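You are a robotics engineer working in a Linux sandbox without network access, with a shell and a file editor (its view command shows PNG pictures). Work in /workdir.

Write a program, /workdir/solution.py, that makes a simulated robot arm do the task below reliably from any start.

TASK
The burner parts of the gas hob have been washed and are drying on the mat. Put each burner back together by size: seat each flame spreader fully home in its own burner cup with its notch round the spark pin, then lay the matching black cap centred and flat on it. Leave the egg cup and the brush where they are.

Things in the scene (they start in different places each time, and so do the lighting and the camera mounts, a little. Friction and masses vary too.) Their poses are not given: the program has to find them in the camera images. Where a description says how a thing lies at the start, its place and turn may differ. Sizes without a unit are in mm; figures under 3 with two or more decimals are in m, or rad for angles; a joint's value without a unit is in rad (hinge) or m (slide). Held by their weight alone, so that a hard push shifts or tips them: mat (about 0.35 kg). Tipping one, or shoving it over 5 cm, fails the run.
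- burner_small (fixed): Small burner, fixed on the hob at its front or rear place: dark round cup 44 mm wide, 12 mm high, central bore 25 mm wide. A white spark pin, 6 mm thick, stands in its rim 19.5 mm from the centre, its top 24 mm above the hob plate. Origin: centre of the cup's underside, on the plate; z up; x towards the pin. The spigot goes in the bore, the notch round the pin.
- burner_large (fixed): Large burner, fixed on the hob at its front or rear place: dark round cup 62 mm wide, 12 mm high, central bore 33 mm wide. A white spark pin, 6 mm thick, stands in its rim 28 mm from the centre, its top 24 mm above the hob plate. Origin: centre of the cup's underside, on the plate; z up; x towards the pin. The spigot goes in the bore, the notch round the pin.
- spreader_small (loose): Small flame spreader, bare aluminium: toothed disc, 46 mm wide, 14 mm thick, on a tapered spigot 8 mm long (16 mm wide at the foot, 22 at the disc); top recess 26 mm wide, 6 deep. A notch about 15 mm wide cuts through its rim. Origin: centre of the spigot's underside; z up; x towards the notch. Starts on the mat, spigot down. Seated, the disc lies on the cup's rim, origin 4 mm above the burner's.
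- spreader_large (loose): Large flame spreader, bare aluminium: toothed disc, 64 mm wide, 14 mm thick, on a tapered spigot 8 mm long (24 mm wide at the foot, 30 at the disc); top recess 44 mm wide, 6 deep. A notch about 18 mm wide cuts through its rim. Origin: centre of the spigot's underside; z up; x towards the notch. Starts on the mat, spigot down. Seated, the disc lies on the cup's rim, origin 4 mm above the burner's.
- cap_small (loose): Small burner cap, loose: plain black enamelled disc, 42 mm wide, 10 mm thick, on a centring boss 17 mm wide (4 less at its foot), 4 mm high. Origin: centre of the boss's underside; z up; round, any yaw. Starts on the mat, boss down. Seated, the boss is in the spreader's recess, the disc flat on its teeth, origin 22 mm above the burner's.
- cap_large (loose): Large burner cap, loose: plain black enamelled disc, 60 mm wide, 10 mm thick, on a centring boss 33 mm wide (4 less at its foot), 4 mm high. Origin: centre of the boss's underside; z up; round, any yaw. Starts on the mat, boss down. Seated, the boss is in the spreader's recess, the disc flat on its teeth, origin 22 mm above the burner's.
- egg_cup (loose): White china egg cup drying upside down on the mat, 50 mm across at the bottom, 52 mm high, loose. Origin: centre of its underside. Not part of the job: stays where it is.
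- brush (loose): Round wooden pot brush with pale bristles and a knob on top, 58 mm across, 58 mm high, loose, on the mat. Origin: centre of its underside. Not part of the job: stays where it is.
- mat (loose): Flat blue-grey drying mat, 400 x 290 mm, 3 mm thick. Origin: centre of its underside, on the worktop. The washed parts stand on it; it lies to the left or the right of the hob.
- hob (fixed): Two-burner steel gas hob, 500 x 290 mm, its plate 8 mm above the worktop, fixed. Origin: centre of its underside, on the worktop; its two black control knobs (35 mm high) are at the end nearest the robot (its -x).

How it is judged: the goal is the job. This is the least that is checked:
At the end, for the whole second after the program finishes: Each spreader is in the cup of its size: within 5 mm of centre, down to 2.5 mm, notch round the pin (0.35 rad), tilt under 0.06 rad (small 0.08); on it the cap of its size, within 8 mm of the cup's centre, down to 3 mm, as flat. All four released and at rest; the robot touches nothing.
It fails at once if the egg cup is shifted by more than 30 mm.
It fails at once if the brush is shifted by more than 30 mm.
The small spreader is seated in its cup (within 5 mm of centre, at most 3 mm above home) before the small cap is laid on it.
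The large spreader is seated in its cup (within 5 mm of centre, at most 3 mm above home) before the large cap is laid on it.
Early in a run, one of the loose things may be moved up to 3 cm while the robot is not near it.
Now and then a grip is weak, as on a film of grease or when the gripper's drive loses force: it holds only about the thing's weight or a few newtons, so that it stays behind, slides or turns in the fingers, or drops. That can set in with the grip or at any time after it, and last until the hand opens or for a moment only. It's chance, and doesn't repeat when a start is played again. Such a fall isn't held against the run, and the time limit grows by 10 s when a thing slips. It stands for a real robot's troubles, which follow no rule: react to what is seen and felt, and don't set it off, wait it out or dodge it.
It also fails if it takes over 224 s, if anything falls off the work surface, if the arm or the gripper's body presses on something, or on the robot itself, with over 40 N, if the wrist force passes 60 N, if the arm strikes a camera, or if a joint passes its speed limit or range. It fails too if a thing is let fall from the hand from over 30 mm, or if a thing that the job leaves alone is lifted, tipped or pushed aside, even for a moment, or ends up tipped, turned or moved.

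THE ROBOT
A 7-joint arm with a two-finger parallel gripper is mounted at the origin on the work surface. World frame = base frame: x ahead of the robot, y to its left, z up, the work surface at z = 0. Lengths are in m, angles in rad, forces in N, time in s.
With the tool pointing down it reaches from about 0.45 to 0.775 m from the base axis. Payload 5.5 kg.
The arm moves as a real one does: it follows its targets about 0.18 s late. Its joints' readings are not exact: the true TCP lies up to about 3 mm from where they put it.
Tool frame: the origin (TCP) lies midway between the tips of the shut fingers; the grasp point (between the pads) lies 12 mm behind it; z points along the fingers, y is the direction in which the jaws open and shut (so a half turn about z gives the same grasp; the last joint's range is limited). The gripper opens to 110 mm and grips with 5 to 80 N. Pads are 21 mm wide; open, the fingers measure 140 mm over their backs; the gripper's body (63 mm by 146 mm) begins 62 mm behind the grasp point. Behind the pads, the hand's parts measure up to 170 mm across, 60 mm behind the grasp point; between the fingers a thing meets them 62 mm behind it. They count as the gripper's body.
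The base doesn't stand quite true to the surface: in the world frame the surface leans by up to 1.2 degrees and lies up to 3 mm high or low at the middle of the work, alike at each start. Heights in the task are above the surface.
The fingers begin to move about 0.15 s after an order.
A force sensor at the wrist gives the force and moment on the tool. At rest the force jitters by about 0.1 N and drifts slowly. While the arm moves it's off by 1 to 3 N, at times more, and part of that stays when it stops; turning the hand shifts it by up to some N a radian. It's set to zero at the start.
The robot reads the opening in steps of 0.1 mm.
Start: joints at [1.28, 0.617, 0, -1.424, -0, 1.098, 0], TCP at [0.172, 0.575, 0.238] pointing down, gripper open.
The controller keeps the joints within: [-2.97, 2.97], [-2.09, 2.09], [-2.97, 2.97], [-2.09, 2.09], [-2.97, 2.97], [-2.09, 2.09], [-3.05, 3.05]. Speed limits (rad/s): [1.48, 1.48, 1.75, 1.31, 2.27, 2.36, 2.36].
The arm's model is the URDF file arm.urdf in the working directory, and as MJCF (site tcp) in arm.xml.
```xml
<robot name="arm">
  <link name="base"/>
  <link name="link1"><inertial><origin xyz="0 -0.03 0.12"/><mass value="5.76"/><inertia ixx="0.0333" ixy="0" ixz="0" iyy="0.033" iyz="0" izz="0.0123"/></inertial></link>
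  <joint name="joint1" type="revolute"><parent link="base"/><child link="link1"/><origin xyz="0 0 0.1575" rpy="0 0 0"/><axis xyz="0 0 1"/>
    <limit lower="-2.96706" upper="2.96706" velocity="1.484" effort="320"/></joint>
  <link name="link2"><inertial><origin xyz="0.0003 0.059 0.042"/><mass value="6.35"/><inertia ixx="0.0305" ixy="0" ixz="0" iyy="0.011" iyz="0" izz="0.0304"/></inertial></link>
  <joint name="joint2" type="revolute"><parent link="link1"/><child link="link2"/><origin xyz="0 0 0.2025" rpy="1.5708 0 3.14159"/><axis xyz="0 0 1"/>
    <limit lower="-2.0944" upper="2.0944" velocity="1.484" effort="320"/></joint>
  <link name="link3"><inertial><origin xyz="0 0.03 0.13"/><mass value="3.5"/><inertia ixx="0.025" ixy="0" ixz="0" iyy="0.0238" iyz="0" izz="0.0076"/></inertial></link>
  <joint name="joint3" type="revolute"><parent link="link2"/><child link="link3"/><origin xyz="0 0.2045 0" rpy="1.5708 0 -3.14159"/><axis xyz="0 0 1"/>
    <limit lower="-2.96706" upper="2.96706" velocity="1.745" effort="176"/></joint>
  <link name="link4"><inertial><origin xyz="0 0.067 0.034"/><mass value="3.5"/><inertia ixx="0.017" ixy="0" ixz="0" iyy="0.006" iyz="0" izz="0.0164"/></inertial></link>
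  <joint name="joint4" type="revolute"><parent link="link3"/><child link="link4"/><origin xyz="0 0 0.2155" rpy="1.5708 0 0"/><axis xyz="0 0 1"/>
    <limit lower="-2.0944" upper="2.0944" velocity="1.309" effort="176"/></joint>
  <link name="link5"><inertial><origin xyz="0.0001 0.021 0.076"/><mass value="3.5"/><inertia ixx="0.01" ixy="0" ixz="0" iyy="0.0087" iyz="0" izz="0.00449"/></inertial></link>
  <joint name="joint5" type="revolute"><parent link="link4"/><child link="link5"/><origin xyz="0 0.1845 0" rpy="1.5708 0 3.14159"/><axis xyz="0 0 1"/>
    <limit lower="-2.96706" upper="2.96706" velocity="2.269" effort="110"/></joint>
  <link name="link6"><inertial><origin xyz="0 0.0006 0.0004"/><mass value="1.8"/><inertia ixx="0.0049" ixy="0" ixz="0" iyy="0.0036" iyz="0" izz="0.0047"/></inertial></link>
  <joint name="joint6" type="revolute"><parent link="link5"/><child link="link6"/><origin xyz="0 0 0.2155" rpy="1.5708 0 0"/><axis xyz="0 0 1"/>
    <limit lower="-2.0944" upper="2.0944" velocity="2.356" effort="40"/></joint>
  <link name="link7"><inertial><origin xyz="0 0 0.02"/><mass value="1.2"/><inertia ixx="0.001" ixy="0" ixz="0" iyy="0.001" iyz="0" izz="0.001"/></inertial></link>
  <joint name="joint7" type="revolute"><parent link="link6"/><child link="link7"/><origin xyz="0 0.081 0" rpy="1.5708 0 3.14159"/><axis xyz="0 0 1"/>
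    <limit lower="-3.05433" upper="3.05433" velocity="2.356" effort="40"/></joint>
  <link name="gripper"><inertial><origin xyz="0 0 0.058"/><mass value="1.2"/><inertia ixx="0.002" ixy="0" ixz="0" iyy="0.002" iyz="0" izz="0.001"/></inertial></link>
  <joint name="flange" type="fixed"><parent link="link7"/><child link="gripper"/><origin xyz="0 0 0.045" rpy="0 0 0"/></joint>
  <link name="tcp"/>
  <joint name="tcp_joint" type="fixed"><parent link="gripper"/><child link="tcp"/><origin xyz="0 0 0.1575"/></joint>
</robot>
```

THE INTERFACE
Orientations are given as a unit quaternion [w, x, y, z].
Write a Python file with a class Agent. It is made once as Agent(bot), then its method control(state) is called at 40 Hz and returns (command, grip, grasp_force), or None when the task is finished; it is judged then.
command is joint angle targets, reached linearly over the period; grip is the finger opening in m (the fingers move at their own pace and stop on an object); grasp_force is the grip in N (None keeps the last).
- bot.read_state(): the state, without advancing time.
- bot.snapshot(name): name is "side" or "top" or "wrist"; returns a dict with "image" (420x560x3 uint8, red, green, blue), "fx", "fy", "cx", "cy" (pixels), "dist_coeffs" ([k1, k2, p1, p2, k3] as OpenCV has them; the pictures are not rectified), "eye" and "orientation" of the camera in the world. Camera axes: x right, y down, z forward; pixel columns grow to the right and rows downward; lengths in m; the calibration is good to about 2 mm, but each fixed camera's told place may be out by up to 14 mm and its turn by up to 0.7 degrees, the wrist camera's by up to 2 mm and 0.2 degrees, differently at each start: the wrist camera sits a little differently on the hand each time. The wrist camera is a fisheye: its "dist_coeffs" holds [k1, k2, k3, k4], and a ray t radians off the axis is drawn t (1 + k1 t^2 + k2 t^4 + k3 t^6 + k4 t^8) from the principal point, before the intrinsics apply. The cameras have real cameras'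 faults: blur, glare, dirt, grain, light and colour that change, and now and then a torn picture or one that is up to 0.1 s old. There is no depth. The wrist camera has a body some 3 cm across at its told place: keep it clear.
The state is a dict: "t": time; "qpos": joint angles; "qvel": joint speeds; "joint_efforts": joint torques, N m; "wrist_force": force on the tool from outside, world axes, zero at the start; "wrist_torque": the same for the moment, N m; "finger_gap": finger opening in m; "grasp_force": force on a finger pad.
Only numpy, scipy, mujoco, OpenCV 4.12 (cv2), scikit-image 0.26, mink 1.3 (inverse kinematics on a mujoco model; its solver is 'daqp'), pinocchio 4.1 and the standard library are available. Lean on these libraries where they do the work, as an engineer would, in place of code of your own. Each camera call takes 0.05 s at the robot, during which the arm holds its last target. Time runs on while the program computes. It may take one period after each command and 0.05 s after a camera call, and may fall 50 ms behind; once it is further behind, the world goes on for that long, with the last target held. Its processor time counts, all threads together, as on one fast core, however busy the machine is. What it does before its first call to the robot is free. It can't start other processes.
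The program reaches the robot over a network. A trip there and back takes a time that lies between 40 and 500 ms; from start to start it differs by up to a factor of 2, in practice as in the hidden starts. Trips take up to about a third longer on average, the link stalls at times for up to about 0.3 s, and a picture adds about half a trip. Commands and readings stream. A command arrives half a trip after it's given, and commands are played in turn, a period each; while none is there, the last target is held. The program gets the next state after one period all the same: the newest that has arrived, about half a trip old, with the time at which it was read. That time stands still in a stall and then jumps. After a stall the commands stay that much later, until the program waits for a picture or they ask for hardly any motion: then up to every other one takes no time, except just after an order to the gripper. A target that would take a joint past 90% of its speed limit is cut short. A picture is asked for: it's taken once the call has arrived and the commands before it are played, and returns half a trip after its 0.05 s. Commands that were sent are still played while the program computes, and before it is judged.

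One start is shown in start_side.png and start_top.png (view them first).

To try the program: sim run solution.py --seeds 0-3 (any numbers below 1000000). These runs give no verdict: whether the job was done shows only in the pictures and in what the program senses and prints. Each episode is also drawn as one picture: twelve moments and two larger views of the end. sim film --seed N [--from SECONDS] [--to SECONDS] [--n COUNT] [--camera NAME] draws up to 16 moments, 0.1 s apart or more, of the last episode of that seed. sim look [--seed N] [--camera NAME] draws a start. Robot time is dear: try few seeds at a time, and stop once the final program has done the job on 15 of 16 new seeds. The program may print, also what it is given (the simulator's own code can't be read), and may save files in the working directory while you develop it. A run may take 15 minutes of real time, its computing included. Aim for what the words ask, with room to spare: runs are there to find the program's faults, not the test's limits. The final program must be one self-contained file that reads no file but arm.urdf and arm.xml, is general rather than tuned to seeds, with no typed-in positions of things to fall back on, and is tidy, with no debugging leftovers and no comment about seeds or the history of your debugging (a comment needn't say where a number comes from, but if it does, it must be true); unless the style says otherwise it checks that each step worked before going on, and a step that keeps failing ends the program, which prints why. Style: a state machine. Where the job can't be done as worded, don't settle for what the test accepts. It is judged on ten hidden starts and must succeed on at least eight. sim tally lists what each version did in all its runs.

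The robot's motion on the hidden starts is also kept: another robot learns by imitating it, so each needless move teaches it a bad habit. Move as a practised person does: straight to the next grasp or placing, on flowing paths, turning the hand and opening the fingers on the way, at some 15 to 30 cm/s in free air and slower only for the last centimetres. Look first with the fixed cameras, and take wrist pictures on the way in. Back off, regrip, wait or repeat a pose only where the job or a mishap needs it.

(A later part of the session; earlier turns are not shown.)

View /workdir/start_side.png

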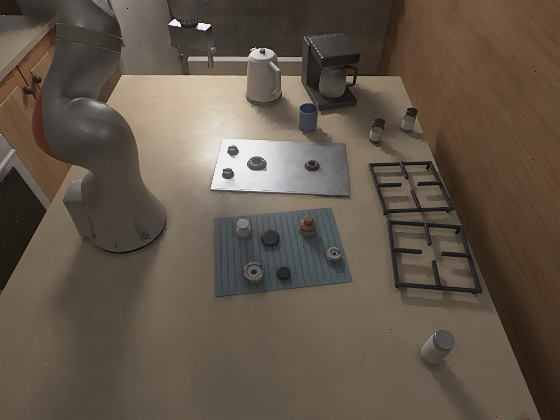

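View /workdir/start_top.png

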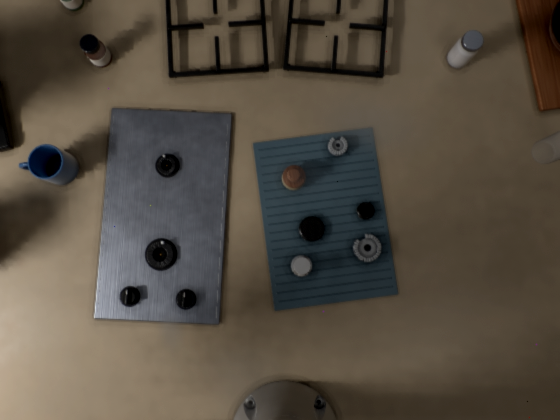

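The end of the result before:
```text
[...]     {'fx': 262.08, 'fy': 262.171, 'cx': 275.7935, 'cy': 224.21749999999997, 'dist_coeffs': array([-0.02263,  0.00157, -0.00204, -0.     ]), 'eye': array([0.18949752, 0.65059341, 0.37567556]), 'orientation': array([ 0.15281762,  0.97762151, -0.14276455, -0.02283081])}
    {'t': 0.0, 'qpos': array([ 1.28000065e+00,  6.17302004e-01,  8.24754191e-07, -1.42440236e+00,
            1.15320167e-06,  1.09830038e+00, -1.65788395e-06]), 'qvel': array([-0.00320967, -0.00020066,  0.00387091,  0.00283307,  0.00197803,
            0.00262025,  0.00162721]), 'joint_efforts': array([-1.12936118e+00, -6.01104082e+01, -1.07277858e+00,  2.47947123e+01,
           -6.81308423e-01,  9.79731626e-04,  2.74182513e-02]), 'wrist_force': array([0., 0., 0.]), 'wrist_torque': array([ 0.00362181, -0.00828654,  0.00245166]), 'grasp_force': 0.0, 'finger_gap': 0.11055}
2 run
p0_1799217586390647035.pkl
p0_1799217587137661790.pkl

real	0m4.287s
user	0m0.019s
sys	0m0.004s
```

```bash
cd /workdir; time (for s in $(seq 14 90); do f=$(sim look --seed $s --camera top | sed 's/picture: //'); mv $f dev/looks/top_$s.png; done); ls dev/looks | wc -l
python - <<'E'
import pickle,glob,numpy as np,mujoco
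from scipy.spatial.transform import Rotation as Ro
m=mujoco.MjModel.from_xml_path('arm.xml');d=mujoco.MjData(m)
for f in sorted(glob.glob('dev/data/p0*')):
    o=pickle.load(open(f,'rb'))
    d.qpos[:]=o['st']['qpos'];mujoco.mj_kinematics(m,d)
    p=d.site('tcp').xpos;R=d.site('tcp').xmat.reshape(3,3)
    w=o['wrist'][0];Rc=Ro.from_quat(w['orientation'],scalar_first=True).as_matrix()
    print(p,R.round(3));print(R.T@(w['eye']-p));print((R.T@Rc).round(4))
    print([t['eye'] for t in o['top']])
import cv2
o=pickle.load(open(sorted(glob.glob('dev/data/p0*'))[0],'rb'))
cv2.imwrite('dev/m.png',np.vstack([np.hstack([t['image'] for t in o['top']]),np.hstack([o['side'][0]['image'],o['side'][1]['image'],o['wrist'][0]['image']])])[...,::-1])
E
```

View /workdir/dev/m.png

```text
89
[0.17203524 0.57483193 0.23750641] [[-0.287 -0.958  0.   ]
 [-0.958  0.287  0.002]
 [-0.002  0.    -1.   ]]
[-0.07780634  0.00499314 -0.13804596]
[[-6.000e-04  9.518e-01  3.068e-01]
 [-1.000e+00 -9.000e-04  8.000e-04]
 [ 1.000e-03 -3.068e-01  9.518e-01]]
[array([0.40344025, 0.00964803, 1.2201086 ]), array([0.40344025, 0.00964803, 1.2201086 ]), array([0.40344025, 0.00964803, 1.2201086 ])]
[0.17203635 0.57483722 0.23751009] [[-0.287 -0.958  0.   ]
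 [-0.958  0.287  0.002]
 [-0.002  0.    -1.   ]]
[-0.07780347  0.00499465 -0.13803898]
[[-6.000e-04  9.518e-01  3.068e-01]
 [-1.000e+00 -9.000e-04  8.000e-04]
 [ 1.000e-03 -3.068e-01  9.518e-01]]
[array([ 0.41440459, -0.01416938,  1.24426404]), array([ 0.41440459, -0.01416938,  1.24426404]), array([ 0.41440459, -0.01416938,  1.24426404])]

real	2m39.052s
user	0m1.977s
sys	0m0.484s
```

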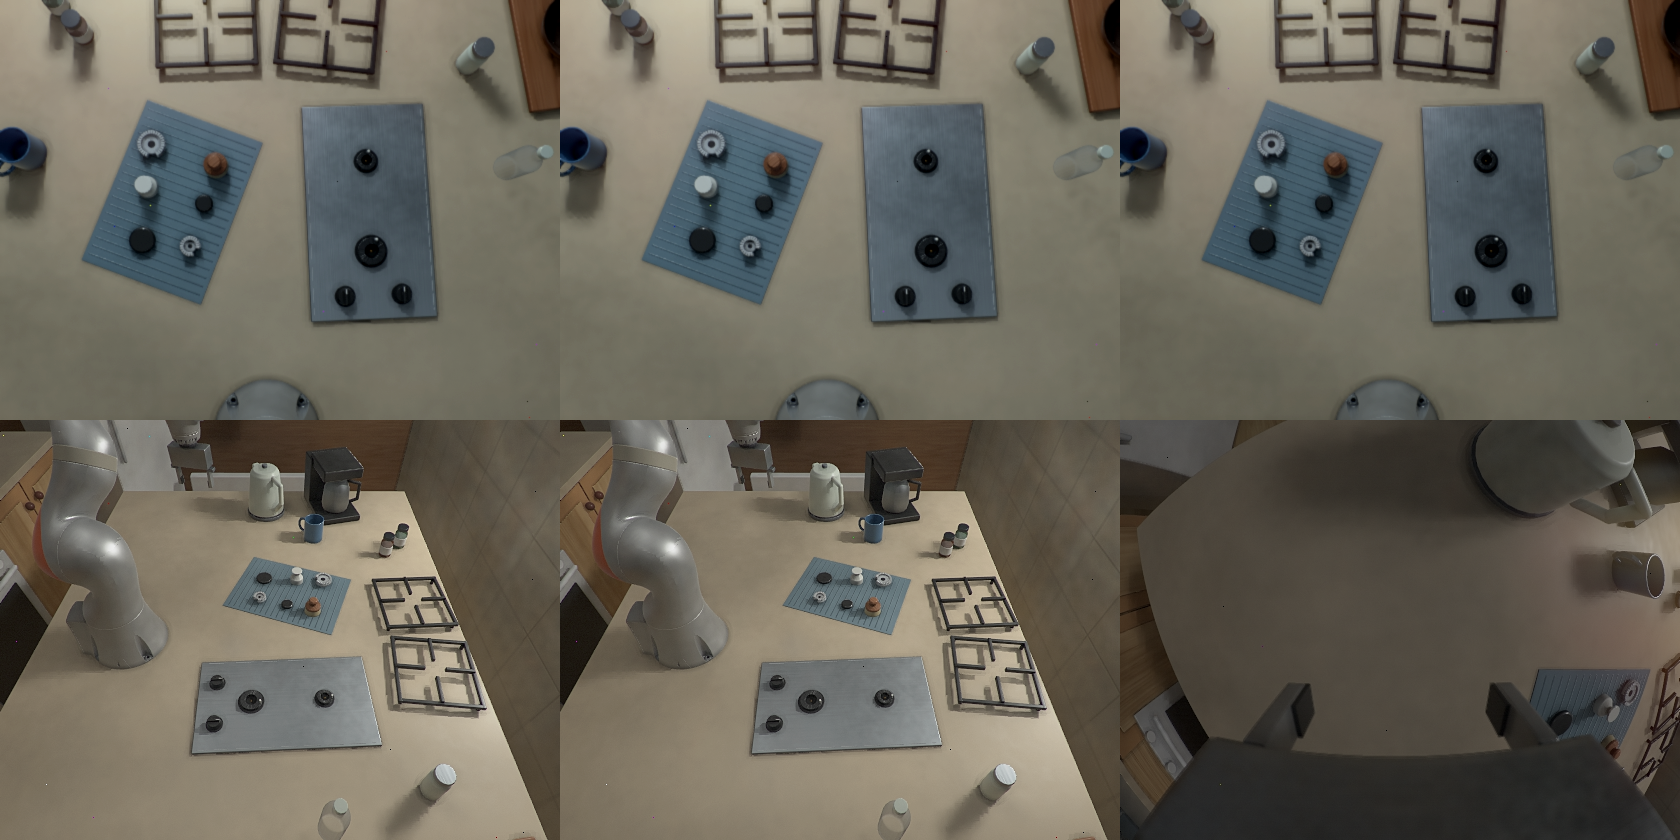

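```bash
cd /workdir; cat > dev/survey.py <<'E'
import numpy as np, cv2, itertools
from scipy.spatial.transform import Rotation
cv2.setNumThreads(1)
class View:
    def __init__(s, shot):
        s.image=shot['image']; s.eye=np.array(shot['eye'],float)
        s.R=Rotation.from_quat(shot['orientation'],scalar_first=True).as_matrix()
        s.f=np.array([shot['fx'],shot['fy']]); s.c=np.array([shot['cx'],shot['cy']]); s.k=np.array(shot['dist_coeffs'],float)
    def project(s,P):
        p=(P-s.eye)@s.R
        if len(s.k)==4:
            r=np.hypot(p[...,0],p[...,1])+1e-12; t=np.arctan2(r,p[...,2]); t2=t*t; k=s.k
            xy=p[...,:2]*(t*(1+t2*(k[0]+t2*(k[1]+t2*(k[2]+t2*k[3]))))/r)[...,None]
        else: xy=p[...,:2]/p[...,2:]
        return xy*s.f+s.c
    def sample(s,P,img=None):
        uv=s.project(P).astype(np.float32)
        return cv2.remap(s.image if img is None else img,uv[...,0],uv[...,1],cv2.INTER_LINEAR,borderMode=cv2.BORDER_REPLICATE)
class Plan:
    def __init__(s,view,centre,half,step,z):
        s.step=step; s.origin=np.array(centre)-half
        n=np.round(2*np.array(half)/step).astype(int)+1
        g=np.stack(np.meshgrid(np.arange(n[0]),np.arange(n[1]),indexing='ij'),-1)*step+s.origin
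        s.xy=g
        s.log=np.log(view.sample(np.dstack([g,np.full(g.shape[:2],z)]),view.image.astype(np.float32))+6)
def find_rect(plan,chan,size,angles,avoid=None):
    st=plan.step*2; ch=cv2.GaussianBlur(chan,(0,0),1.2)[::2,::2]
    h,w=ch.shape; a,b=[int(round(v/st/2)) for v in size]; best=(-9,)
    for ang in angles:
        M=cv2.getRotationMatrix2D((w/2,h/2),-np.degrees(ang),1)
        r=cv2.warpAffine(ch,M,(w,h),borderMode=cv2.BORDER_REPLICATE)
        gx=cv2.blur(np.clip(cv2.Sobel(r,-1,0,1)/8,-.04,.04),(2*b-3,1)); gy=cv2.blur(np.clip(cv2.Sobel(r,-1,1,0)/8,-.04,.04),(1,2*a-3))
        sides=np.array([gx[:-2*a,b:-b],-gx[2*a:,b:-b],gy[a:-a,:-2*b],-gy[a:-a,2*b:]])
        sc=sides.mean(0)+sides.min(0)
        i,j=np.unravel_index(sc.argmax(),sc.shape)
        if sc[i,j]>best[0]:
            u,v=cv2.invertAffineTransform(M)@[j+b,i+a,1]
            best=(sc[i,j],plan.origin+st*np.array([v,u]),ang)
    return best
def inside(xy,rect,size,margin=0):
    c,s=np.cos(rect[2]),np.sin(rect[2]); d=xy-rect[1]
    return (abs(d@[c,s])<size[0]/2+margin)&(abs(d@[-s,c])<size[1]/2+margin)
def disc_kernel(step,r0,r1,R):
    n=int(np.ceil(R/step))+1; r=np.hypot(*np.mgrid[-n:n+1,-n:n+1])*step
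    k=np.clip((r1-r)/step+.5,0,1)*(np.clip((r-r0)/step+.5,0,1) if r0>0 else 1)
    return (k/k.sum()).astype(np.float32)
def ring(plan,ch,r0,r1): return cv2.filter2D(ch,-1,disc_kernel(plan.step,r0,r1,r1))
def rim(plan,ch,r,cap):
    gx=cv2.Sobel(ch,-1,0,1)/8; gy=cv2.Sobel(ch,-1,1,0)/8
    m=np.hypot(gx,gy)+cap; k=disc_kernel(plan.step,r-plan.step/2,r+plan.step/2,r+plan.step)
    n=len(k)//2; x,y=np.mgrid[-n:n+1,-n:n+1]; rr=np.hypot(x,y)+1e-9
    return cv2.filter2D(gx/m,-1,(k*x/rr).astype(np.float32))+cv2.filter2D(gy/m,-1,(k*y/rr).astype(np.float32))
def survey(view):
    plan=Plan(view,(0.6,0),np.array([.42,.6]),.0025,.012)
    L=plan.log; blue=L[...,2]-L[...,0]; grey=L.mean(2)
    hob=find_rect(plan,blue,(.5,.29),np.radians(np.arange(-20,21,2)))
    teal=(L[...,1]+L[...,2])/2-L[...,0]
    t2=np.where(inside(plan.xy,hob,(.5,.29),.004),np.median(teal),teal)
    mat=find_rect(plan,t2,(.4,.29),np.radians(np.arange(-45,46,2.5)))
    out={}; sc={}
    def take(name,score,free):
        s=np.where(free,score,-9); i=np.unravel_index(s.argmax(),s.shape); out[name]=plan.xy[i]; sc[name]=round(float(s[i]),2)
        free&=np.linalg.norm(plan.xy-out[name],axis=2)>.045
    def dark(r): return rim(plan,grey,r,.03)
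    free=inside(plan.xy,hob,(.5,.29),-.025)
    take('burner_large',dark(.033),free)
    d=np.maximum(dark(.0235),dark(.021))
    for k in 'abc': take(k,d,free)
    ax=np.array([np.cos(hob[2]),np.sin(hob[2])])
    ks=sorted('abc',key=lambda k:out[k]@ax)
    for k,n in zip(ks,['knob1','knob2','burner_small']): out[n]=out.pop(k); sc[n]=sc.pop(k)
    free=inside(plan.xy,mat,(.4,.29),0)
    red=L[...,0]
    take('brush',ring(plan,-blue,0,.024)-ring(plan,-blue,.036,.045).clip(np.median(-blue[free])),free)
    take('cap_large',dark(.030),free)
    take('cap_small',dark(.021),free)
    take('egg_cup',ring(plan,red,0,.018)-np.maximum(ring(plan,red,.036,.045),0)+ring(plan,red,0,.005)-ring(plan,red,.008,.018),free)
    take('spreader_large',-rim(plan,red,.032,.03),free)
    take('spreader_small',-rim(plan,red,.023,.03),free)
    return plan,hob,mat,out,sc
if __name__=='__main__':
    import glob,time
    base={'fx': 530.48, 'fy': 530.03, 'cx': 279.56, 'cy': 205., 'dist_coeffs': np.zeros(5), 'eye': [ 0.41, 0,  1.235], 'orientation':[-0.0275,  0.71, -0.703,  0.029]}
    tiles=[]
    for s in range(2,91):
        im=cv2.imread(f'dev/looks/top_{s}.png'); v=View(dict(base,image=im[...,::-1].copy()))
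        t=time.process_time(); plan,hob,mat,out,sc=survey(v); t=time.process_time()-t
        print(s,round(t,2),round(hob[0],3),round(mat[0],3),list(sc.values()))
        for r,sz in((hob,(.5,.29)),(mat,(.4,.29))):
            c,sn=np.cos(r[2]),np.sin(r[2]); P=np.array([[*(r[1]+a*sz[0]/2*np.array([c,sn])+b*sz[1]/2*np.array([-sn,c])),.012] for a,b in[(1,1),(1,-1),(-1,-1),(-1,1)]])
            cv2.polylines(im,[v.project(P).astype(np.int32)],True,(0,255,0))
        for k,p in out.items():
            u=v.project(np.array([*p,.012])).astype(int); cv2.circle(im,tuple(u),2,(0,0,255),-1)
            cv2.putText(im,k[:2]+(k.split('_')[-1][0].upper() if '_' in k else ''),(u[0]+10,u[1]-8),0,.4,(0,255,255))
        cv2.putText(im,str(s),(70,70),0,.6,(255,255,255))
        tiles.append(im[50:350,60:480])
    tiles.append(tiles[-1]*0)
    for k in range(3): cv2.imwrite(f'dev/m{k}.png',np.vstack([np.hstack(tiles[k*30+i*5:k*30+i*5+5]) for i in range(6)]))
E
python dev/survey.py
```

View /workdir/dev/m0.png

```text
2 0.33 0.075 0.08 [0.77, 0.93, 0.93, 0.51, 1.75, 0.9, 0.87, 1.16, 0.77, 0.72]
3 0.22 0.08 0.08 [0.74, 0.95, 0.94, 0.63, 1.21, 0.87, 0.87, 1.03, 0.77, 0.66]
4 0.22 0.068 0.08 [0.74, 0.94, 0.94, 0.63, 1.43, 0.86, 0.88, 1.13, 0.83, 0.74]
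5 0.22 0.064 0.08 [0.69, 0.93, 0.92, 0.49, 0.79, 0.88, 0.88, 1.0, 0.71, 0.49]
6 0.22 0.08 0.08 [0.78, 0.95, 0.95, 0.48, 1.57, 0.91, 0.87, 1.06, 0.75, 0.73]
7 0.22 0.08 0.08 [0.75, 0.95, 0.95, 0.6, 1.35, 0.87, 0.85, 1.01, 0.74, 0.71]
8 0.22 0.073 0.08 [0.75, 0.95, 0.94, 0.59, 1.77, 0.87, 0.84, 1.38, 0.77, 0.77]
9 0.22 0.08 0.08 [0.73, 0.93, 0.92, 0.58, 0.93, 0.78, 0.82, 0.89, 0.81, 0.75]
10 0.22 0.068 0.08 [0.72, 0.93, 0.92, 0.59, 1.2, 0.8, 0.84, 0.97, 0.74, 0.74]
11 0.23 0.08 0.074 [0.68, 0.9, 0.89, 0.46, 0.49, 0.79, 0.76, 0.76, 0.73, 0.66]
12 0.23 0.08 0.08 [0.77, 0.95, 0.95, 0.56, 1.47, 0.86, 0.82, 0.97, 0.76, 0.72]
13 0.23 0.08 0.08 [0.75, 0.95, 0.94, 0.53, 1.18, 0.81, 0.74, 1.1, 0.73, 0.7]
14 0.23 0.08 0.08 [0.74, 0.94, 0.95, 0.52, 1.19, 0.82, 0.88, 1.04, 0.78, 0.82]
15 0.24 0.078 0.08 [0.64, 0.95, 0.95, 0.57, 1.41, 0.84, 0.89, 1.04, 0.74, 0.72]
16 0.23 0.08 0.08 [0.77, 0.94, 0.94, 0.61, 1.43, 0.69, 0.86, 0.85, 0.79, 0.68]
17 0.23 0.08 0.08 [0.68, 0.95, 0.94, 0.61, 1.15, 0.86, 0.89, 0.98, 0.71, 0.7]
18 0.24 0.08 0.08 [0.73, 0.93, 0.92, 0.61, 1.02, 0.77, 0.81, 0.92, 0.75, 0.71]
19 0.23 0.077 0.08 [0.75, 0.95, 0.95, 0.53, 1.4, 0.88, 0.88, 1.1, 0.75, 0.72]
20 0.23 0.059 0.072 [0.7, 0.96, 0.66, 0.54, 1.08, 0.86, 0.85, 1.09, 0.74, 0.64]
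21 0.23 0.08 0.08 [0.67, 0.94, 0.94, 0.73, 1.38, 0.9, 0.88, 1.08, 0.76, 0.72]
22 0.24 0.08 0.08 [0.72, 0.67, 0.95, 0.62, 1.54, 0.9, 0.85, 0.95, 0.73, 0.76]
23 0.22 0.078 0.078 [0.72, 0.9, 0.94, 0.6, 1.58, 0.73, 0.85, 1.08, 0.69, 0.71]
24 0.22 0.056 0.08 [0.74, 0.95, 0.96, 0.55, 1.67, 0.89, 0.93, 1.17, 0.75, 0.7]
25 0.23 0.062 0.077 [0.73, 0.94, 0.94, 0.74, 1.24, 0.81, 0.82, 1.02, 0.75, 0.71]
26 0.23 0.08 0.08 [0.66, 0.94, 0.94, 0.55, 1.34, 0.89, 0.8, 1.16, 0.78, 0.73]
27 0.23 0.078 0.08 [0.75, 0.94, 0.94, 0.59, 1.37, 0.86, 0.84, 1.11, 0.75, 0.7]
28 0.22 0.054 0.078 [0.76, 0.94, 0.95, 0.61, 1.98, 0.83, 0.87, 1.18, 0.74, 0.72]
29 0.23 0.08 0.08 [0.75, 0.95, 0.94, 0.58, 2.0, 0.89, 0.85, 1.1, 0.73, 0.71]
30 0.22 0.08 0.08 [0.78, 0.94, 0.94, 0.66, 1.69, 0.84, 0.88, 1.16, 0.8, 0.74]
31 0.21 0.08 0.08 [0.77, 0.95, 0.95, 0.69, 1.22, 0.86, 0.87, 1.03, 0.72, 0.74]
32 0.22 0.08 0.08 [0.79, 0.95, 0.95, 0.51, 0.92, 0.86, 0.84, 1.15, 0.76, 0.42]
33 0.23 0.08 0.08 [0.76, 0.94, 0.96, 0.58, 1.53, 0.83, 0.84, 1.07, 0.71, 0.63]
34 0.23 0.034 0.08 [0.74, 0.95, 0.94, 0.61, 1.79, 0.81, 0.86, 1.0, 0.68, 0.74]
35 0.23 0.08 0.08 [0.77, 0.96, 0.95, 0.59, 1.26, 0.88, 0.87, 1.05, 0.74, 0.73]
36 0.23 0.08 0.08 [0.74, 0.93, 0.93, 0.59, 1.31, 0.79, 0.81, 1.0, 0.74, 0.72]
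37 0.23 0.08 0.08 [0.69, 0.93, 0.92, 0.49, 1.05, 0.84, 0.86, 0.86, 0.73, 0.71]
38 0.23 0.071 0.077 [0.75, 0.95, 0.94, 0.65, 1.6, 0.85, 0.84, 1.1, 0.74, 0.72]
39 0.23 0.08 0.08 [0.69, 0.95, 0.95, 0.53, 0.54, 0.87, 0.87, 1.12, 0.74, 0.64]
40 0.23 0.08 0.08 [0.76, 0.94, 0.94, 0.56, 1.19, 0.89, 0.86, 1.04, 0.73, 0.7]
41 0.23 0.072 0.08 [0.65, 0.92, 0.91, 0.5, 1.19, 0.86, 0.86, 0.94, 0.77, 0.66]
42 0.22 0.068 0.072 [0.71, 0.93, 0.93, 0.65, 1.69, 0.88, 0.88, 1.15, 0.82, 0.74]
43 0.21 0.08 0.08 [0.74, 0.93, 0.94, 0.56, 1.55, 0.85, 0.8, 1.15, 0.77, 0.71]
44 0.22 0.08 0.08 [0.75, 0.94, 0.94, 0.56, 1.17, 0.84, 0.83, 0.97, 0.75, 0.71]
45 0.23 0.08 0.08 [0.74, 0.94, 0.93, 0.65, 1.34, 0.83, 0.87, 0.83, 0.72, 0.72]
46 0.23 0.08 0.08 [0.73, 0.92, 0.94, 0.64, 1.74, 0.87, 0.89, 1.31, 0.77, 0.76]
47 0.22 0.08 0.08 [0.74, 0.94, 0.95, 0.59, 1.6, 0.87, 0.89, 1.25, 0.74, 0.72]
48 0.22 0.08 0.08 [0.71, 0.95, 0.95, 0.59, 1.49, 0.87, 0.86, 0.93, 0.72, 0.74]
49 0.23 0.079 0.08 [0.78, 0.94, 0.95, 0.64, 1.46, 0.89, 0.83, 1.17, 0.74, 0.78]
50 0.23 0.065 0.08 [0.77, 0.95, 0.94, 0.55, 1.91, 0.86, 0.88, 1.48, 0.85, 0.75]
51 0.22 0.08 0.08 [0.78, 0.93, 0.95, 0.68, 1.97, 0.9, 0.89, 1.07, 0.76, 0.63]
52 0.23 0.08 0.08 [0.75, 0.96, 0.96, 0.6, 1.61, 0.86, 0.89, 1.04, 0.72, 0.73]
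53 0.23 0.08 0.08 [0.78, 0.95, 0.95, 0.62, 1.2, 0.87, 0.86, 0.99, 0.73, 0.68]
54 0.22 0.08 0.08 [0.71, 0.93, 0.93, 0.54, 1.15, 0.87, 0.85, 0.99, 0.7, 0.66]
55 0.23 0.08 0.08 [0.75, 0.95, 0.95, 0.63, 1.39, 0.86, 0.89, 1.15, 0.71, 0.73]
56 0.23 0.077 0.08 [0.66, 0.93, 0.92, 0.54, 0.98, 0.83, 0.81, 0.83, 0.75, 0.7]
57 0.23 0.08 0.08 [0.72, 0.94, 0.94, 0.63, 1.64, 0.85, 0.85, 1.11, 0.76, 0.76]
58 0.24 0.08 0.08 [0.74, 0.94, 0.94, 0.64, 1.17, 0.85, 0.85, 1.04, 0.73, 0.67]
59 0.25 0.068 0.08 [0.75, 0.95, 0.94, 0.55, 1.48, 0.88, 0.89, 1.06, 0.71, 0.82]
60 0.24 0.08 0.08 [0.69, 0.95, 0.95, 0.63, 1.82, 0.85, 0.88, 1.3, 0.83, 0.79]
61 0.24 0.08 0.08 [0.74, 0.95, 0.96, 0.61, 1.76, 0.87, 0.89, 1.48, 0.77, 0.74]
62 0.24 0.077 0.076 [0.72, 0.95, 0.95, 0.53, 1.27, 0.87, 0.87, 1.16, 0.75, 0.74]
63 0.24 0.08 0.08 [0.69, 0.94, 0.94, 0.62, 1.47, 0.88, 0.88, 1.01, 0.72, 0.7]
64 0.24 0.08 0.08 [0.71, 0.94, 0.92, 0.63, 1.09, 0.85, 0.85, 0.9, 0.78, 0.76]
65 0.24 0.08 0.08 [0.76, 0.95, 0.95, 0.52, 2.02, 0.84, 0.86, 1.31, 0.77, 0.71]
66 0.24 0.08 0.08 [0.8, 0.96, 0.96, 0.54, 1.63, 0.86, 0.82, 1.25, 0.61, 0.65]
67 0.24 0.08 0.08 [0.75, 0.96, 0.96, 0.49, 1.85, 0.92, 0.93, 1.34, 0.74, 0.7]
68 0.23 0.08 0.08 [0.7, 0.95, 0.95, 0.67, 1.38, 0.82, 0.74, 1.45, 0.82, 0.76]
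69 0.24 0.08 0.08 [0.81, 0.94, 0.94, 0.64, 1.73, 0.89, 0.9, 1.31, 0.79, 0.8]
70 0.23 0.079 0.08 [0.64, 0.95, 0.95, 0.59, 1.7, 0.88, 0.86, 1.08, 0.72, 0.71]
71 0.23 0.08 0.078 [0.73, 0.95, 0.94, 0.64, 1.56, 0.89, 0.87, 1.2, 0.73, 0.71]
72 0.22 0.08 0.08 [0.7, 0.89, 0.91, 0.55, 0.81, 0.75, 0.79, 0.9, 0.74, 0.71]
73 0.22 0.08 0.08 [0.76, 0.96, 0.96, 0.65, 1.36, 0.88, 0.88, 1.09, 0.79, 0.7]
74 0.22 0.073 0.067 [0.71, 0.95, 0.95, 0.6, 1.21, 0.88, 0.86, 0.96, 0.79, 0.59]
75 0.22 0.08 0.08 [0.74, 0.95, 0.95, 0.65, 1.83, 0.85, 0.85, 1.31, 0.82, 0.69]
76 0.22 0.08 0.08 [0.71, 0.9, 0.91, 0.52, 0.91, 0.8, 0.85, 0.95, 0.77, 0.69]
77 0.23 0.08 0.08 [0.74, 0.95, 0.95, 0.61, 1.19, 0.87, 0.89, 0.97, 0.71, 0.68]
78 0.24 0.08 0.08 [0.76, 0.93, 0.93, 0.56, 0.97, 0.74, 0.81, 0.87, 0.76, 0.69]
79 0.24 0.08 0.08 [0.73, 0.96, 0.95, 0.55, 1.29, 0.89, 0.87, 1.11, 0.73, 0.73]
80 0.23 0.058 0.08 [0.76, 0.95, 0.95, 0.54, 1.42, 0.87, 0.89, 1.01, 0.73, 0.73]
81 0.24 0.08 0.08 [0.76, 0.95, 0.94, 0.65, 1.21, 0.85, 0.89, 1.1, 0.78, 0.69]
82 0.23 0.079 0.076 [0.75, 0.94, 0.95, 0.49, 1.27, 0.88, 0.89, 0.92, 0.62, 0.71]
83 0.24 0.08 0.08 [0.67, 0.95, 0.95, 0.54, 1.48, 0.75, 0.85, 1.08, 0.74, 0.68]
84 0.23 0.08 0.08 [0.73, 0.95, 0.95, 0.62, 1.6, 0.87, 0.89, 1.22, 0.75, 0.75]
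85 0.23 0.08 0.08 [0.73, 0.95, 0.95, 0.59, 1.66, 0.9, 0.88, 1.08, 0.73, 0.72]
86 0.23 0.054 0.08 [0.73, 0.93, 0.92, 0.74, 1.47, 0.86, 0.82, 0.94, 0.74, 0.75]
87 0.24 0.078 0.08 [0.78, 0.95, 0.95, 0.6, 1.68, 0.91, 0.88, 1.23, 0.72, 0.68]
88 0.23 0.063 0.08 [0.78, 0.95, 0.95, 0.46, 1.55, 0.86, 0.88, 1.28, 0.79, 0.76]
89 0.22 0.08 0.08 [0.77, 0.92, 0.93, 0.66, 1.14, 0.84, 0.87, 0.98, 0.73, 0.73]
90 0.23 0.08 0.08 [0.77, 0.94, 0.92, 0.63, 1.42, 0.87, 0.87, 1.13, 0.78, 0.73]
```

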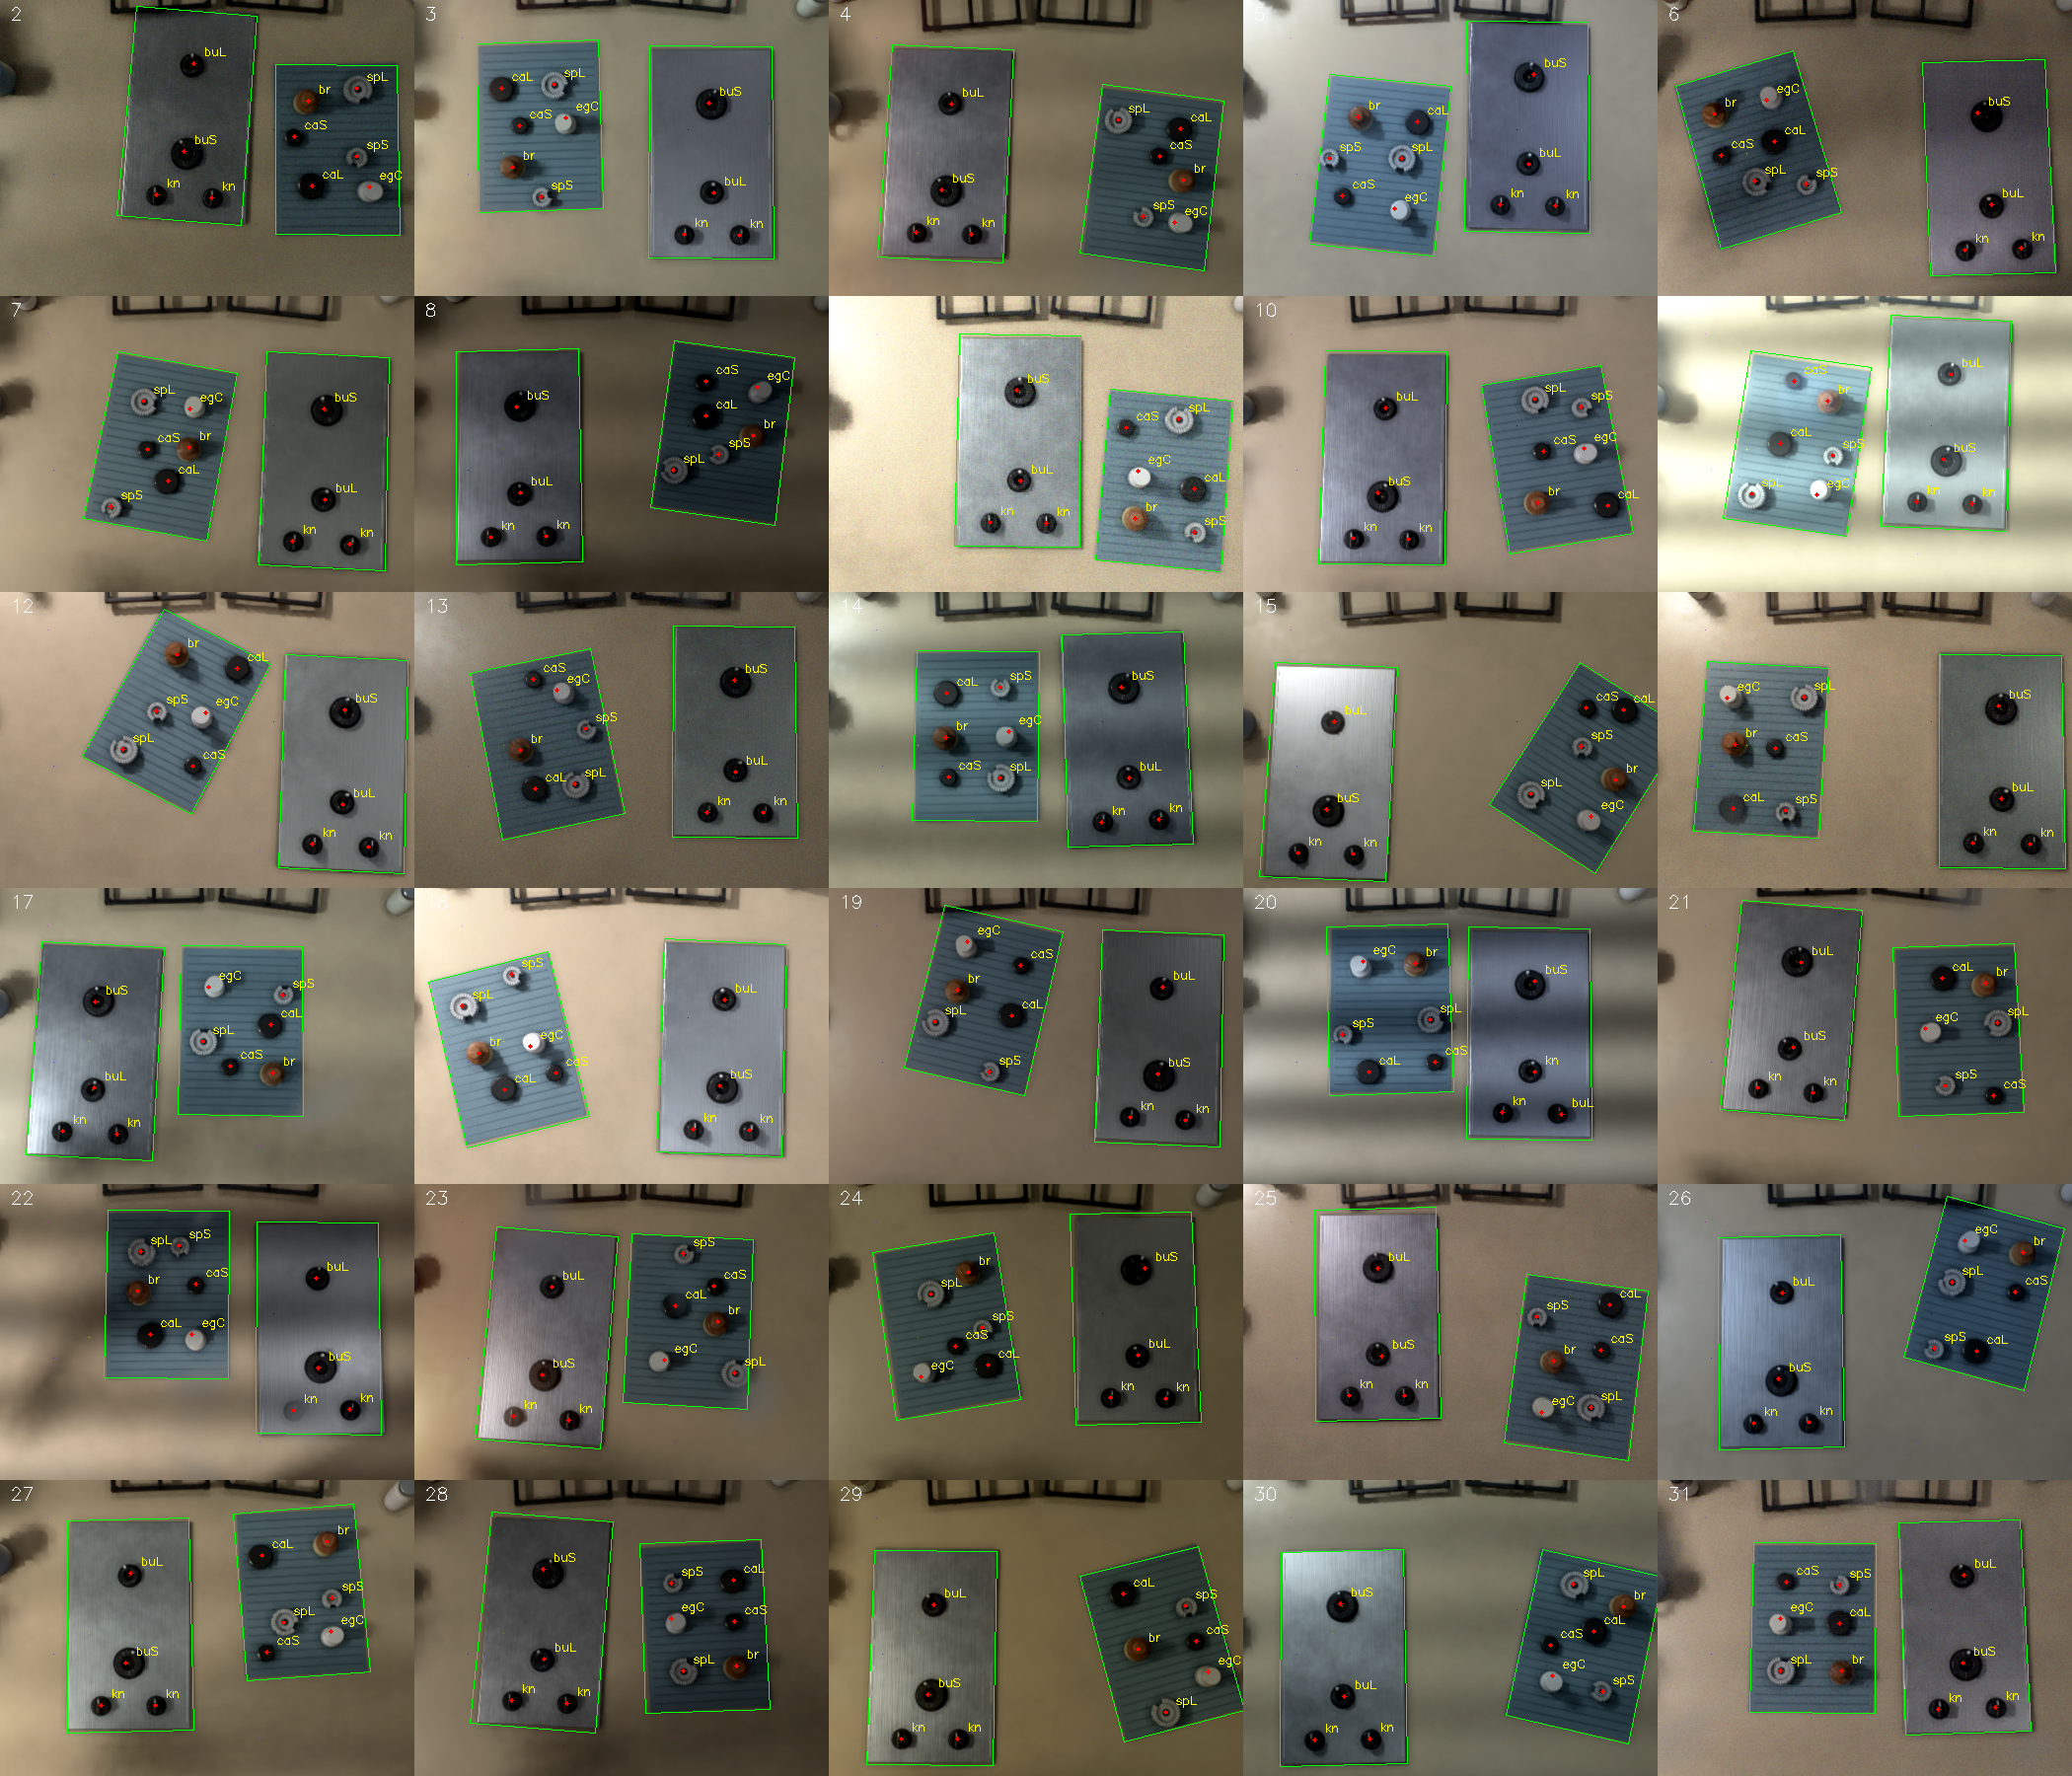

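```bash
cd /workdir; sed -i "s/dark(.033),free/dark(.038),free/; s/np.maximum(dark(.0235),dark(.021))/np.maximum(dark(.0235),dark(.028))/" dev/survey.py; python dev/survey.py | head -8
cat > dev/probe1.py <<'E'
import sys; sys.path.insert(0,'/workdir/dev')
import pickle,time,numpy as np,mujoco,mink
E
sed '/^if __name__/,$d' dev/survey.py >> dev/probe1.py
cat >> dev/probe1.py <<'E'
def Rd(h):
    c,s=np.cos(h),np.sin(h); return np.array([[-c,-s,0],[-s,c,0],[0,0,-1.]])
class Agent:
    def __init__(s,bot):
        s.bot=bot; s.m=mujoco.MjModel.from_xml_path('arm.xml'); s.cf=mink.Configuration(s.m)
        s.task=mink.FrameTask('tcp','site',1.,.5); s.post=mink.PostureTask(s.m,[0,0,.05,0,0,0,0]); s.post.set_target(np.zeros(7))
        s.g=s.run(); s.grip=.11; s.force=20; s.log=[]; s.shots=[]; s.q=None
    def ik(s,p):
        s.task.set_target(mink.SE3.from_rotation_and_translation(mink.SO3.from_matrix(Rd(p[3])),p[:3]))
        for _ in range(2): s.cf.integrate_inplace(mink.solve_ik(s.cf,[s.task,s.post],1.,'daqp',1e-6),1.)
        s.q=s.cf.q.copy(); s.p=np.array(p)
    def move(s,p,T=None):
        p=np.array(p); p0=s.p; T=T or max(.5,np.linalg.norm((p-p0)[:3])/.2,abs(p[3]-p0[3])/.9); n=int(T*40)
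        for i in range(1,n+1):
            u=i/n; s.ik(p0+(p-p0)*u*u*(3-2*u)); yield
    def wait(s,T):
        for _ in range(int(T*40)): yield
    def snap(s,tag,cam='wrist',w=.3):
        yield from s.wait(w)
        d=s.bot.snapshot(cam); s.shots.append((tag,d,s.bot.read_state(),s.p.copy()))
    def touch(s,z0):
        yield from s.wait(.6); f0=s.st['wrist_force'][2]
        while s.st['wrist_force'][2]-f0<2 and s.p[2]>z0-.012:
            s.ik(s.p-[0,0,.0025/40,0]); yield
        yield from s.wait(.8)
        print('touch',s.p.round(4),s.st['wrist_force'].round(1),f0)
    def run(s):
        s.cf.update(s.st['qpos']); s.p=np.array([*s.cf.get_transform_frame_to_world('tcp','site').translation(),1.28]); s.q=s.cf.q.copy()
        yield from s.snap('top','top',0); yield from s.snap('side','side',0)
        _,hob,mat,o,_=survey(View(s.shots[0][1])); s.o=o; print(o)
        for k in ['spreader_large','spreader_small','cap_large','cap_small','burner_large','burner_small']:
            s.grip=.085 if 'large' in k else .066
            yield from s.move([*o[k],.12,0]); yield from s.snap(k)
            yield from s.move([*o[k],.075,0]); yield from s.snap(k)
            if k in('spreader_large','burner_large','burner_small'):
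                yield from s.move([*o[k],.075,1.57]); yield from s.snap(k)
                yield from s.move([*o[k],.075,-1.57]); yield from s.snap(k)
            yield from s.move([*o[k],.09,0])
        s.grip=0
        yield from s.snap('shut',w=1.5)
        c,sn=np.cos(hob[2]),np.sin(hob[2])
        for a,b in[(-.05,.09),(.13,.09),(.03,-.09)]:
            xy=hob[1]+a*np.array([c,sn])+b*np.array([-sn,c])
            yield from s.move([*xy,.07,0]); yield from s.move([*xy,.017,0]); yield from s.touch(.008); yield from s.move([*xy,.07,0])
    def control(s,st):
        s.st=st
        try: next(s.g)
        except StopIteration:
            f='/workdir/dev/data/p1_%d.pkl'%time.time_ns(); print(f)
            pickle.dump(dict(log=s.log,shots=s.shots,o=s.o),open(f,'wb')); return None
        s.log.append((st,s.p.copy(),s.q.copy(),s.grip))
        return s.q,s.grip,s.force
E
time sim run dev/probe1.py --seeds 0-1
```

```text
2 0.32 0.075 0.08 [0.94, 0.93, 0.93, 0.87, 1.75, 0.9, 0.87, 1.16, 0.77, 0.72]
3 0.2 0.08 0.08 [0.93, 0.95, 0.94, 0.95, 1.21, 0.87, 0.87, 1.03, 0.77, 0.66]
4 0.2 0.068 0.08 [0.93, 0.94, 0.94, 0.91, 1.43, 0.86, 0.88, 1.13, 0.83, 0.74]
5 0.2 0.064 0.08 [0.86, 0.93, 0.92, 0.91, 0.79, 0.88, 0.88, 1.0, 0.71, 0.49]
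6 0.2 0.08 0.08 [0.95, 0.95, 0.95, 0.96, 1.57, 0.91, 0.87, 1.06, 0.75, 0.73]
7 0.2 0.08 0.08 [0.94, 0.95, 0.95, 0.93, 1.35, 0.87, 0.85, 1.01, 0.74, 0.71]
8 0.2 0.073 0.08 [0.94, 0.95, 0.94, 0.95, 1.77, 0.87, 0.84, 1.38, 0.77, 0.77]
9 0.21 0.08 0.08 [0.89, 0.93, 0.92, 0.93, 0.93, 0.78, 0.82, 0.89, 0.81, 0.75]
seed 0: stopped at 59.05 s: the force at the wrist passed 60 N (59.05 s, 0.23 s of it while the program computed)
  peaks (forces smoothed over 0.04 s; joint_speed as a share of its limit): {'wrist_N': 60.0, 'joint_speed': 0.65}
  printed:
    {'burner_large': array([0.6025, 0.2175]), 'knob1': array([0.295, 0.305]), 'knob2': array([0.2875, 0.175 ]), 'burner_small': array([0.3925, 0.2325]), 'brush': array([ 0.64  , -0.2075]), 'cap_large': array([ 0.46, -0.12]), 'cap_small': array([ 0.6225, -0.07  ]), 'egg_cup': array([ 0.43, -0.19]), 'spreader_large': array([ 0.525 , -0.0475]), 'spreader_small': array([ 0.5675, -0.1375])}
    touch [0.4366 0.3173 0.0091 0.    ] [ -9.9 -12.7  57.9] -0.39546178595821435
seed 1: stopped at 59.40 s: the force at the wrist passed 60 N (59.4 s, 0.23 s of it while the program computed)
  peaks (forces smoothed over 0.04 s; joint_speed as a share of its limit): {'wrist_N': 60.95, 'joint_speed': 0.79}
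  printed:
    {'burner_large': array([ 0.4025, -0.215 ]), 'knob1': array([ 0.3075, -0.285 ]), 'knob2': array([ 0.3  , -0.155]), 'burner_small': array([ 0.61  , -0.2025]), 'brush': array([0.595, 0.145]), 'cap_large': array([0.415, 0.305]), 'cap_small': array([0.505 , 0.1675]), 'egg_cup': array([0.555, 0.295]), 'spreader_large': array([0.6425, 0.2925]), 'spreader_small': array([0.41  , 0.1975])}
seed 0 drawn, picture: /workdir/pics/film_4_0.png
seed 1 drawn, picture: /workdir/pics/film_4_1.png
2 run

real	0m31.566s
user	0m0.024s
sys	0m0.000s
```

View /workdir/pics/film_4_0.png

```bash
cd /workdir; python - <<'E'
s=open('dev/probe1.py').read()
a=s.index("        c,sn=np.cos(hob[2])"); b=s.index("    def control")
open('dev/probe1.py','w').write(s[:a]+s[b:])
E
time sim run dev/probe1.py --seeds 0-1
```

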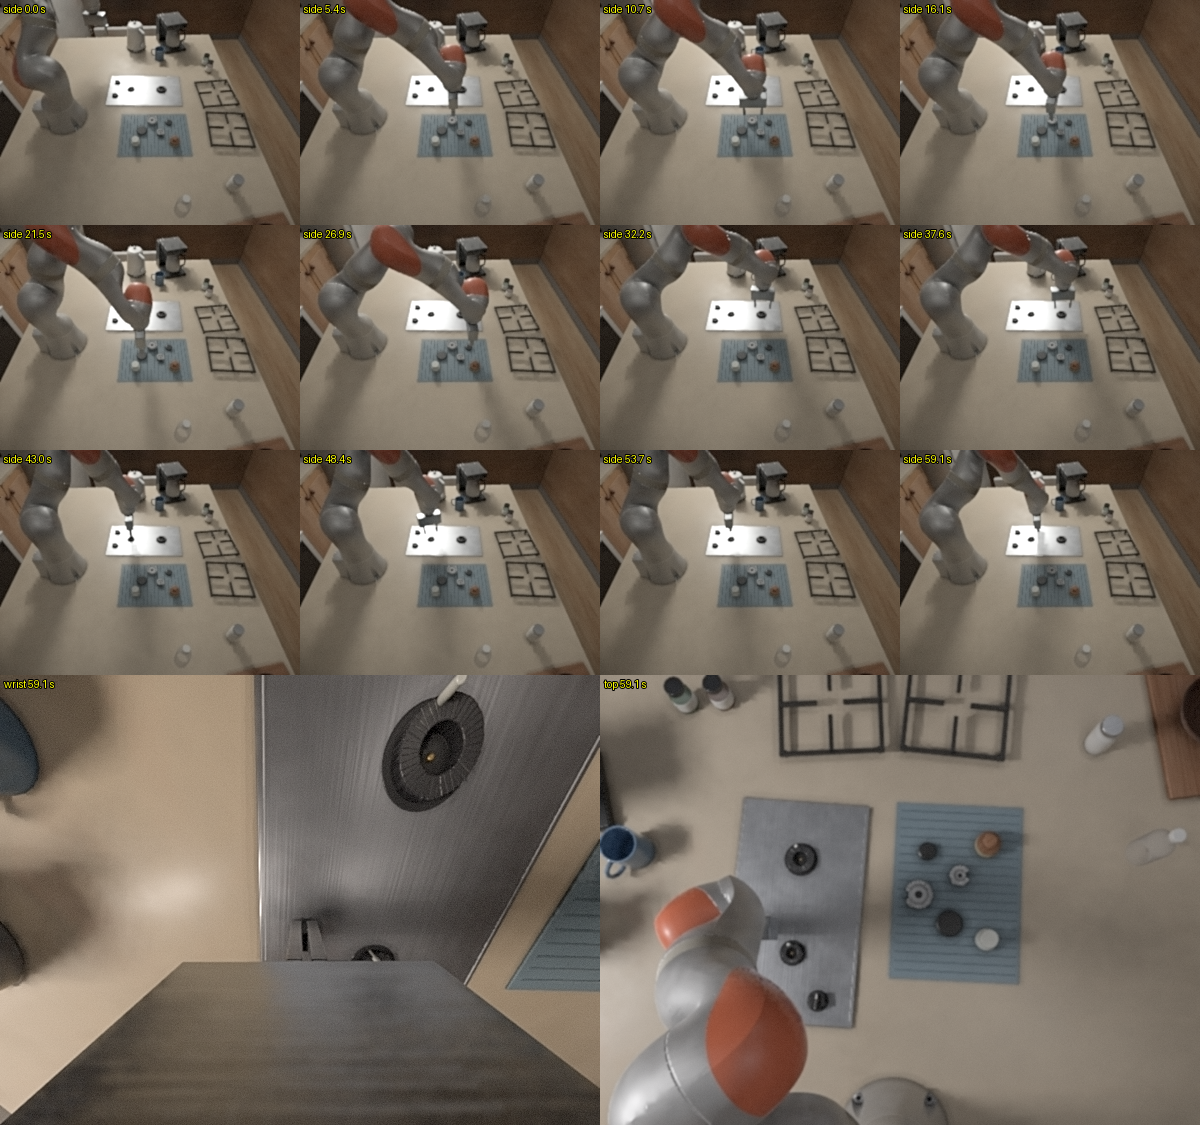

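```text
seed 0: ran (54.74 s, 0.28 s of it while the program computed)
  peaks (forces smoothed over 0.04 s; joint_speed as a share of its limit): {'wrist_N': 2.8, 'joint_speed': 0.65}
  printed:
    {'burner_large': array([0.6025, 0.2175]), 'knob1': array([0.295, 0.305]), 'knob2': array([0.2875, 0.175 ]), 'burner_small': array([0.3925, 0.2325]), 'brush': array([ 0.64  , -0.2075]), 'cap_large': array([ 0.46, -0.12]), 'cap_small': array([ 0.6225, -0.07  ]), 'egg_cup': array([ 0.43, -0.19]), 'spreader_large': array([ 0.525 , -0.0475]), 'spreader_small': array([ 0.5675, -0.1375])}
    /workdir/dev/data/p1_1799218043632896571.pkl
seed 1: ran (54.4 s, 0.21 s of it while the program computed)
  peaks (forces smoothed over 0.04 s; joint_speed as a share of its limit): {'wrist_N': 2.68, 'joint_speed': 0.79}
  printed:
    {'burner_large': array([ 0.4025, -0.215 ]), 'knob1': array([ 0.3075, -0.285 ]), 'knob2': array([ 0.3  , -0.155]), 'burner_small': array([ 0.61  , -0.2025]), 'brush': array([0.595, 0.145]), 'cap_large': array([0.415, 0.305]), 'cap_small': array([0.505 , 0.1675]), 'egg_cup': array([0.555, 0.295]), 'spreader_large': array([0.6425, 0.2925]), 'spreader_small': array([0.41  , 0.1975])}
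    /workdir/dev/data/p1_1799218043871818277.pkl
seed 0 drawn, picture: /workdir/pics/film_6_0.png
seed 1 drawn, picture: /workdir/pics/film_6_1.png
2 run

real	0m35.907s
user	0m0.022s
sys	0m0.004s
```

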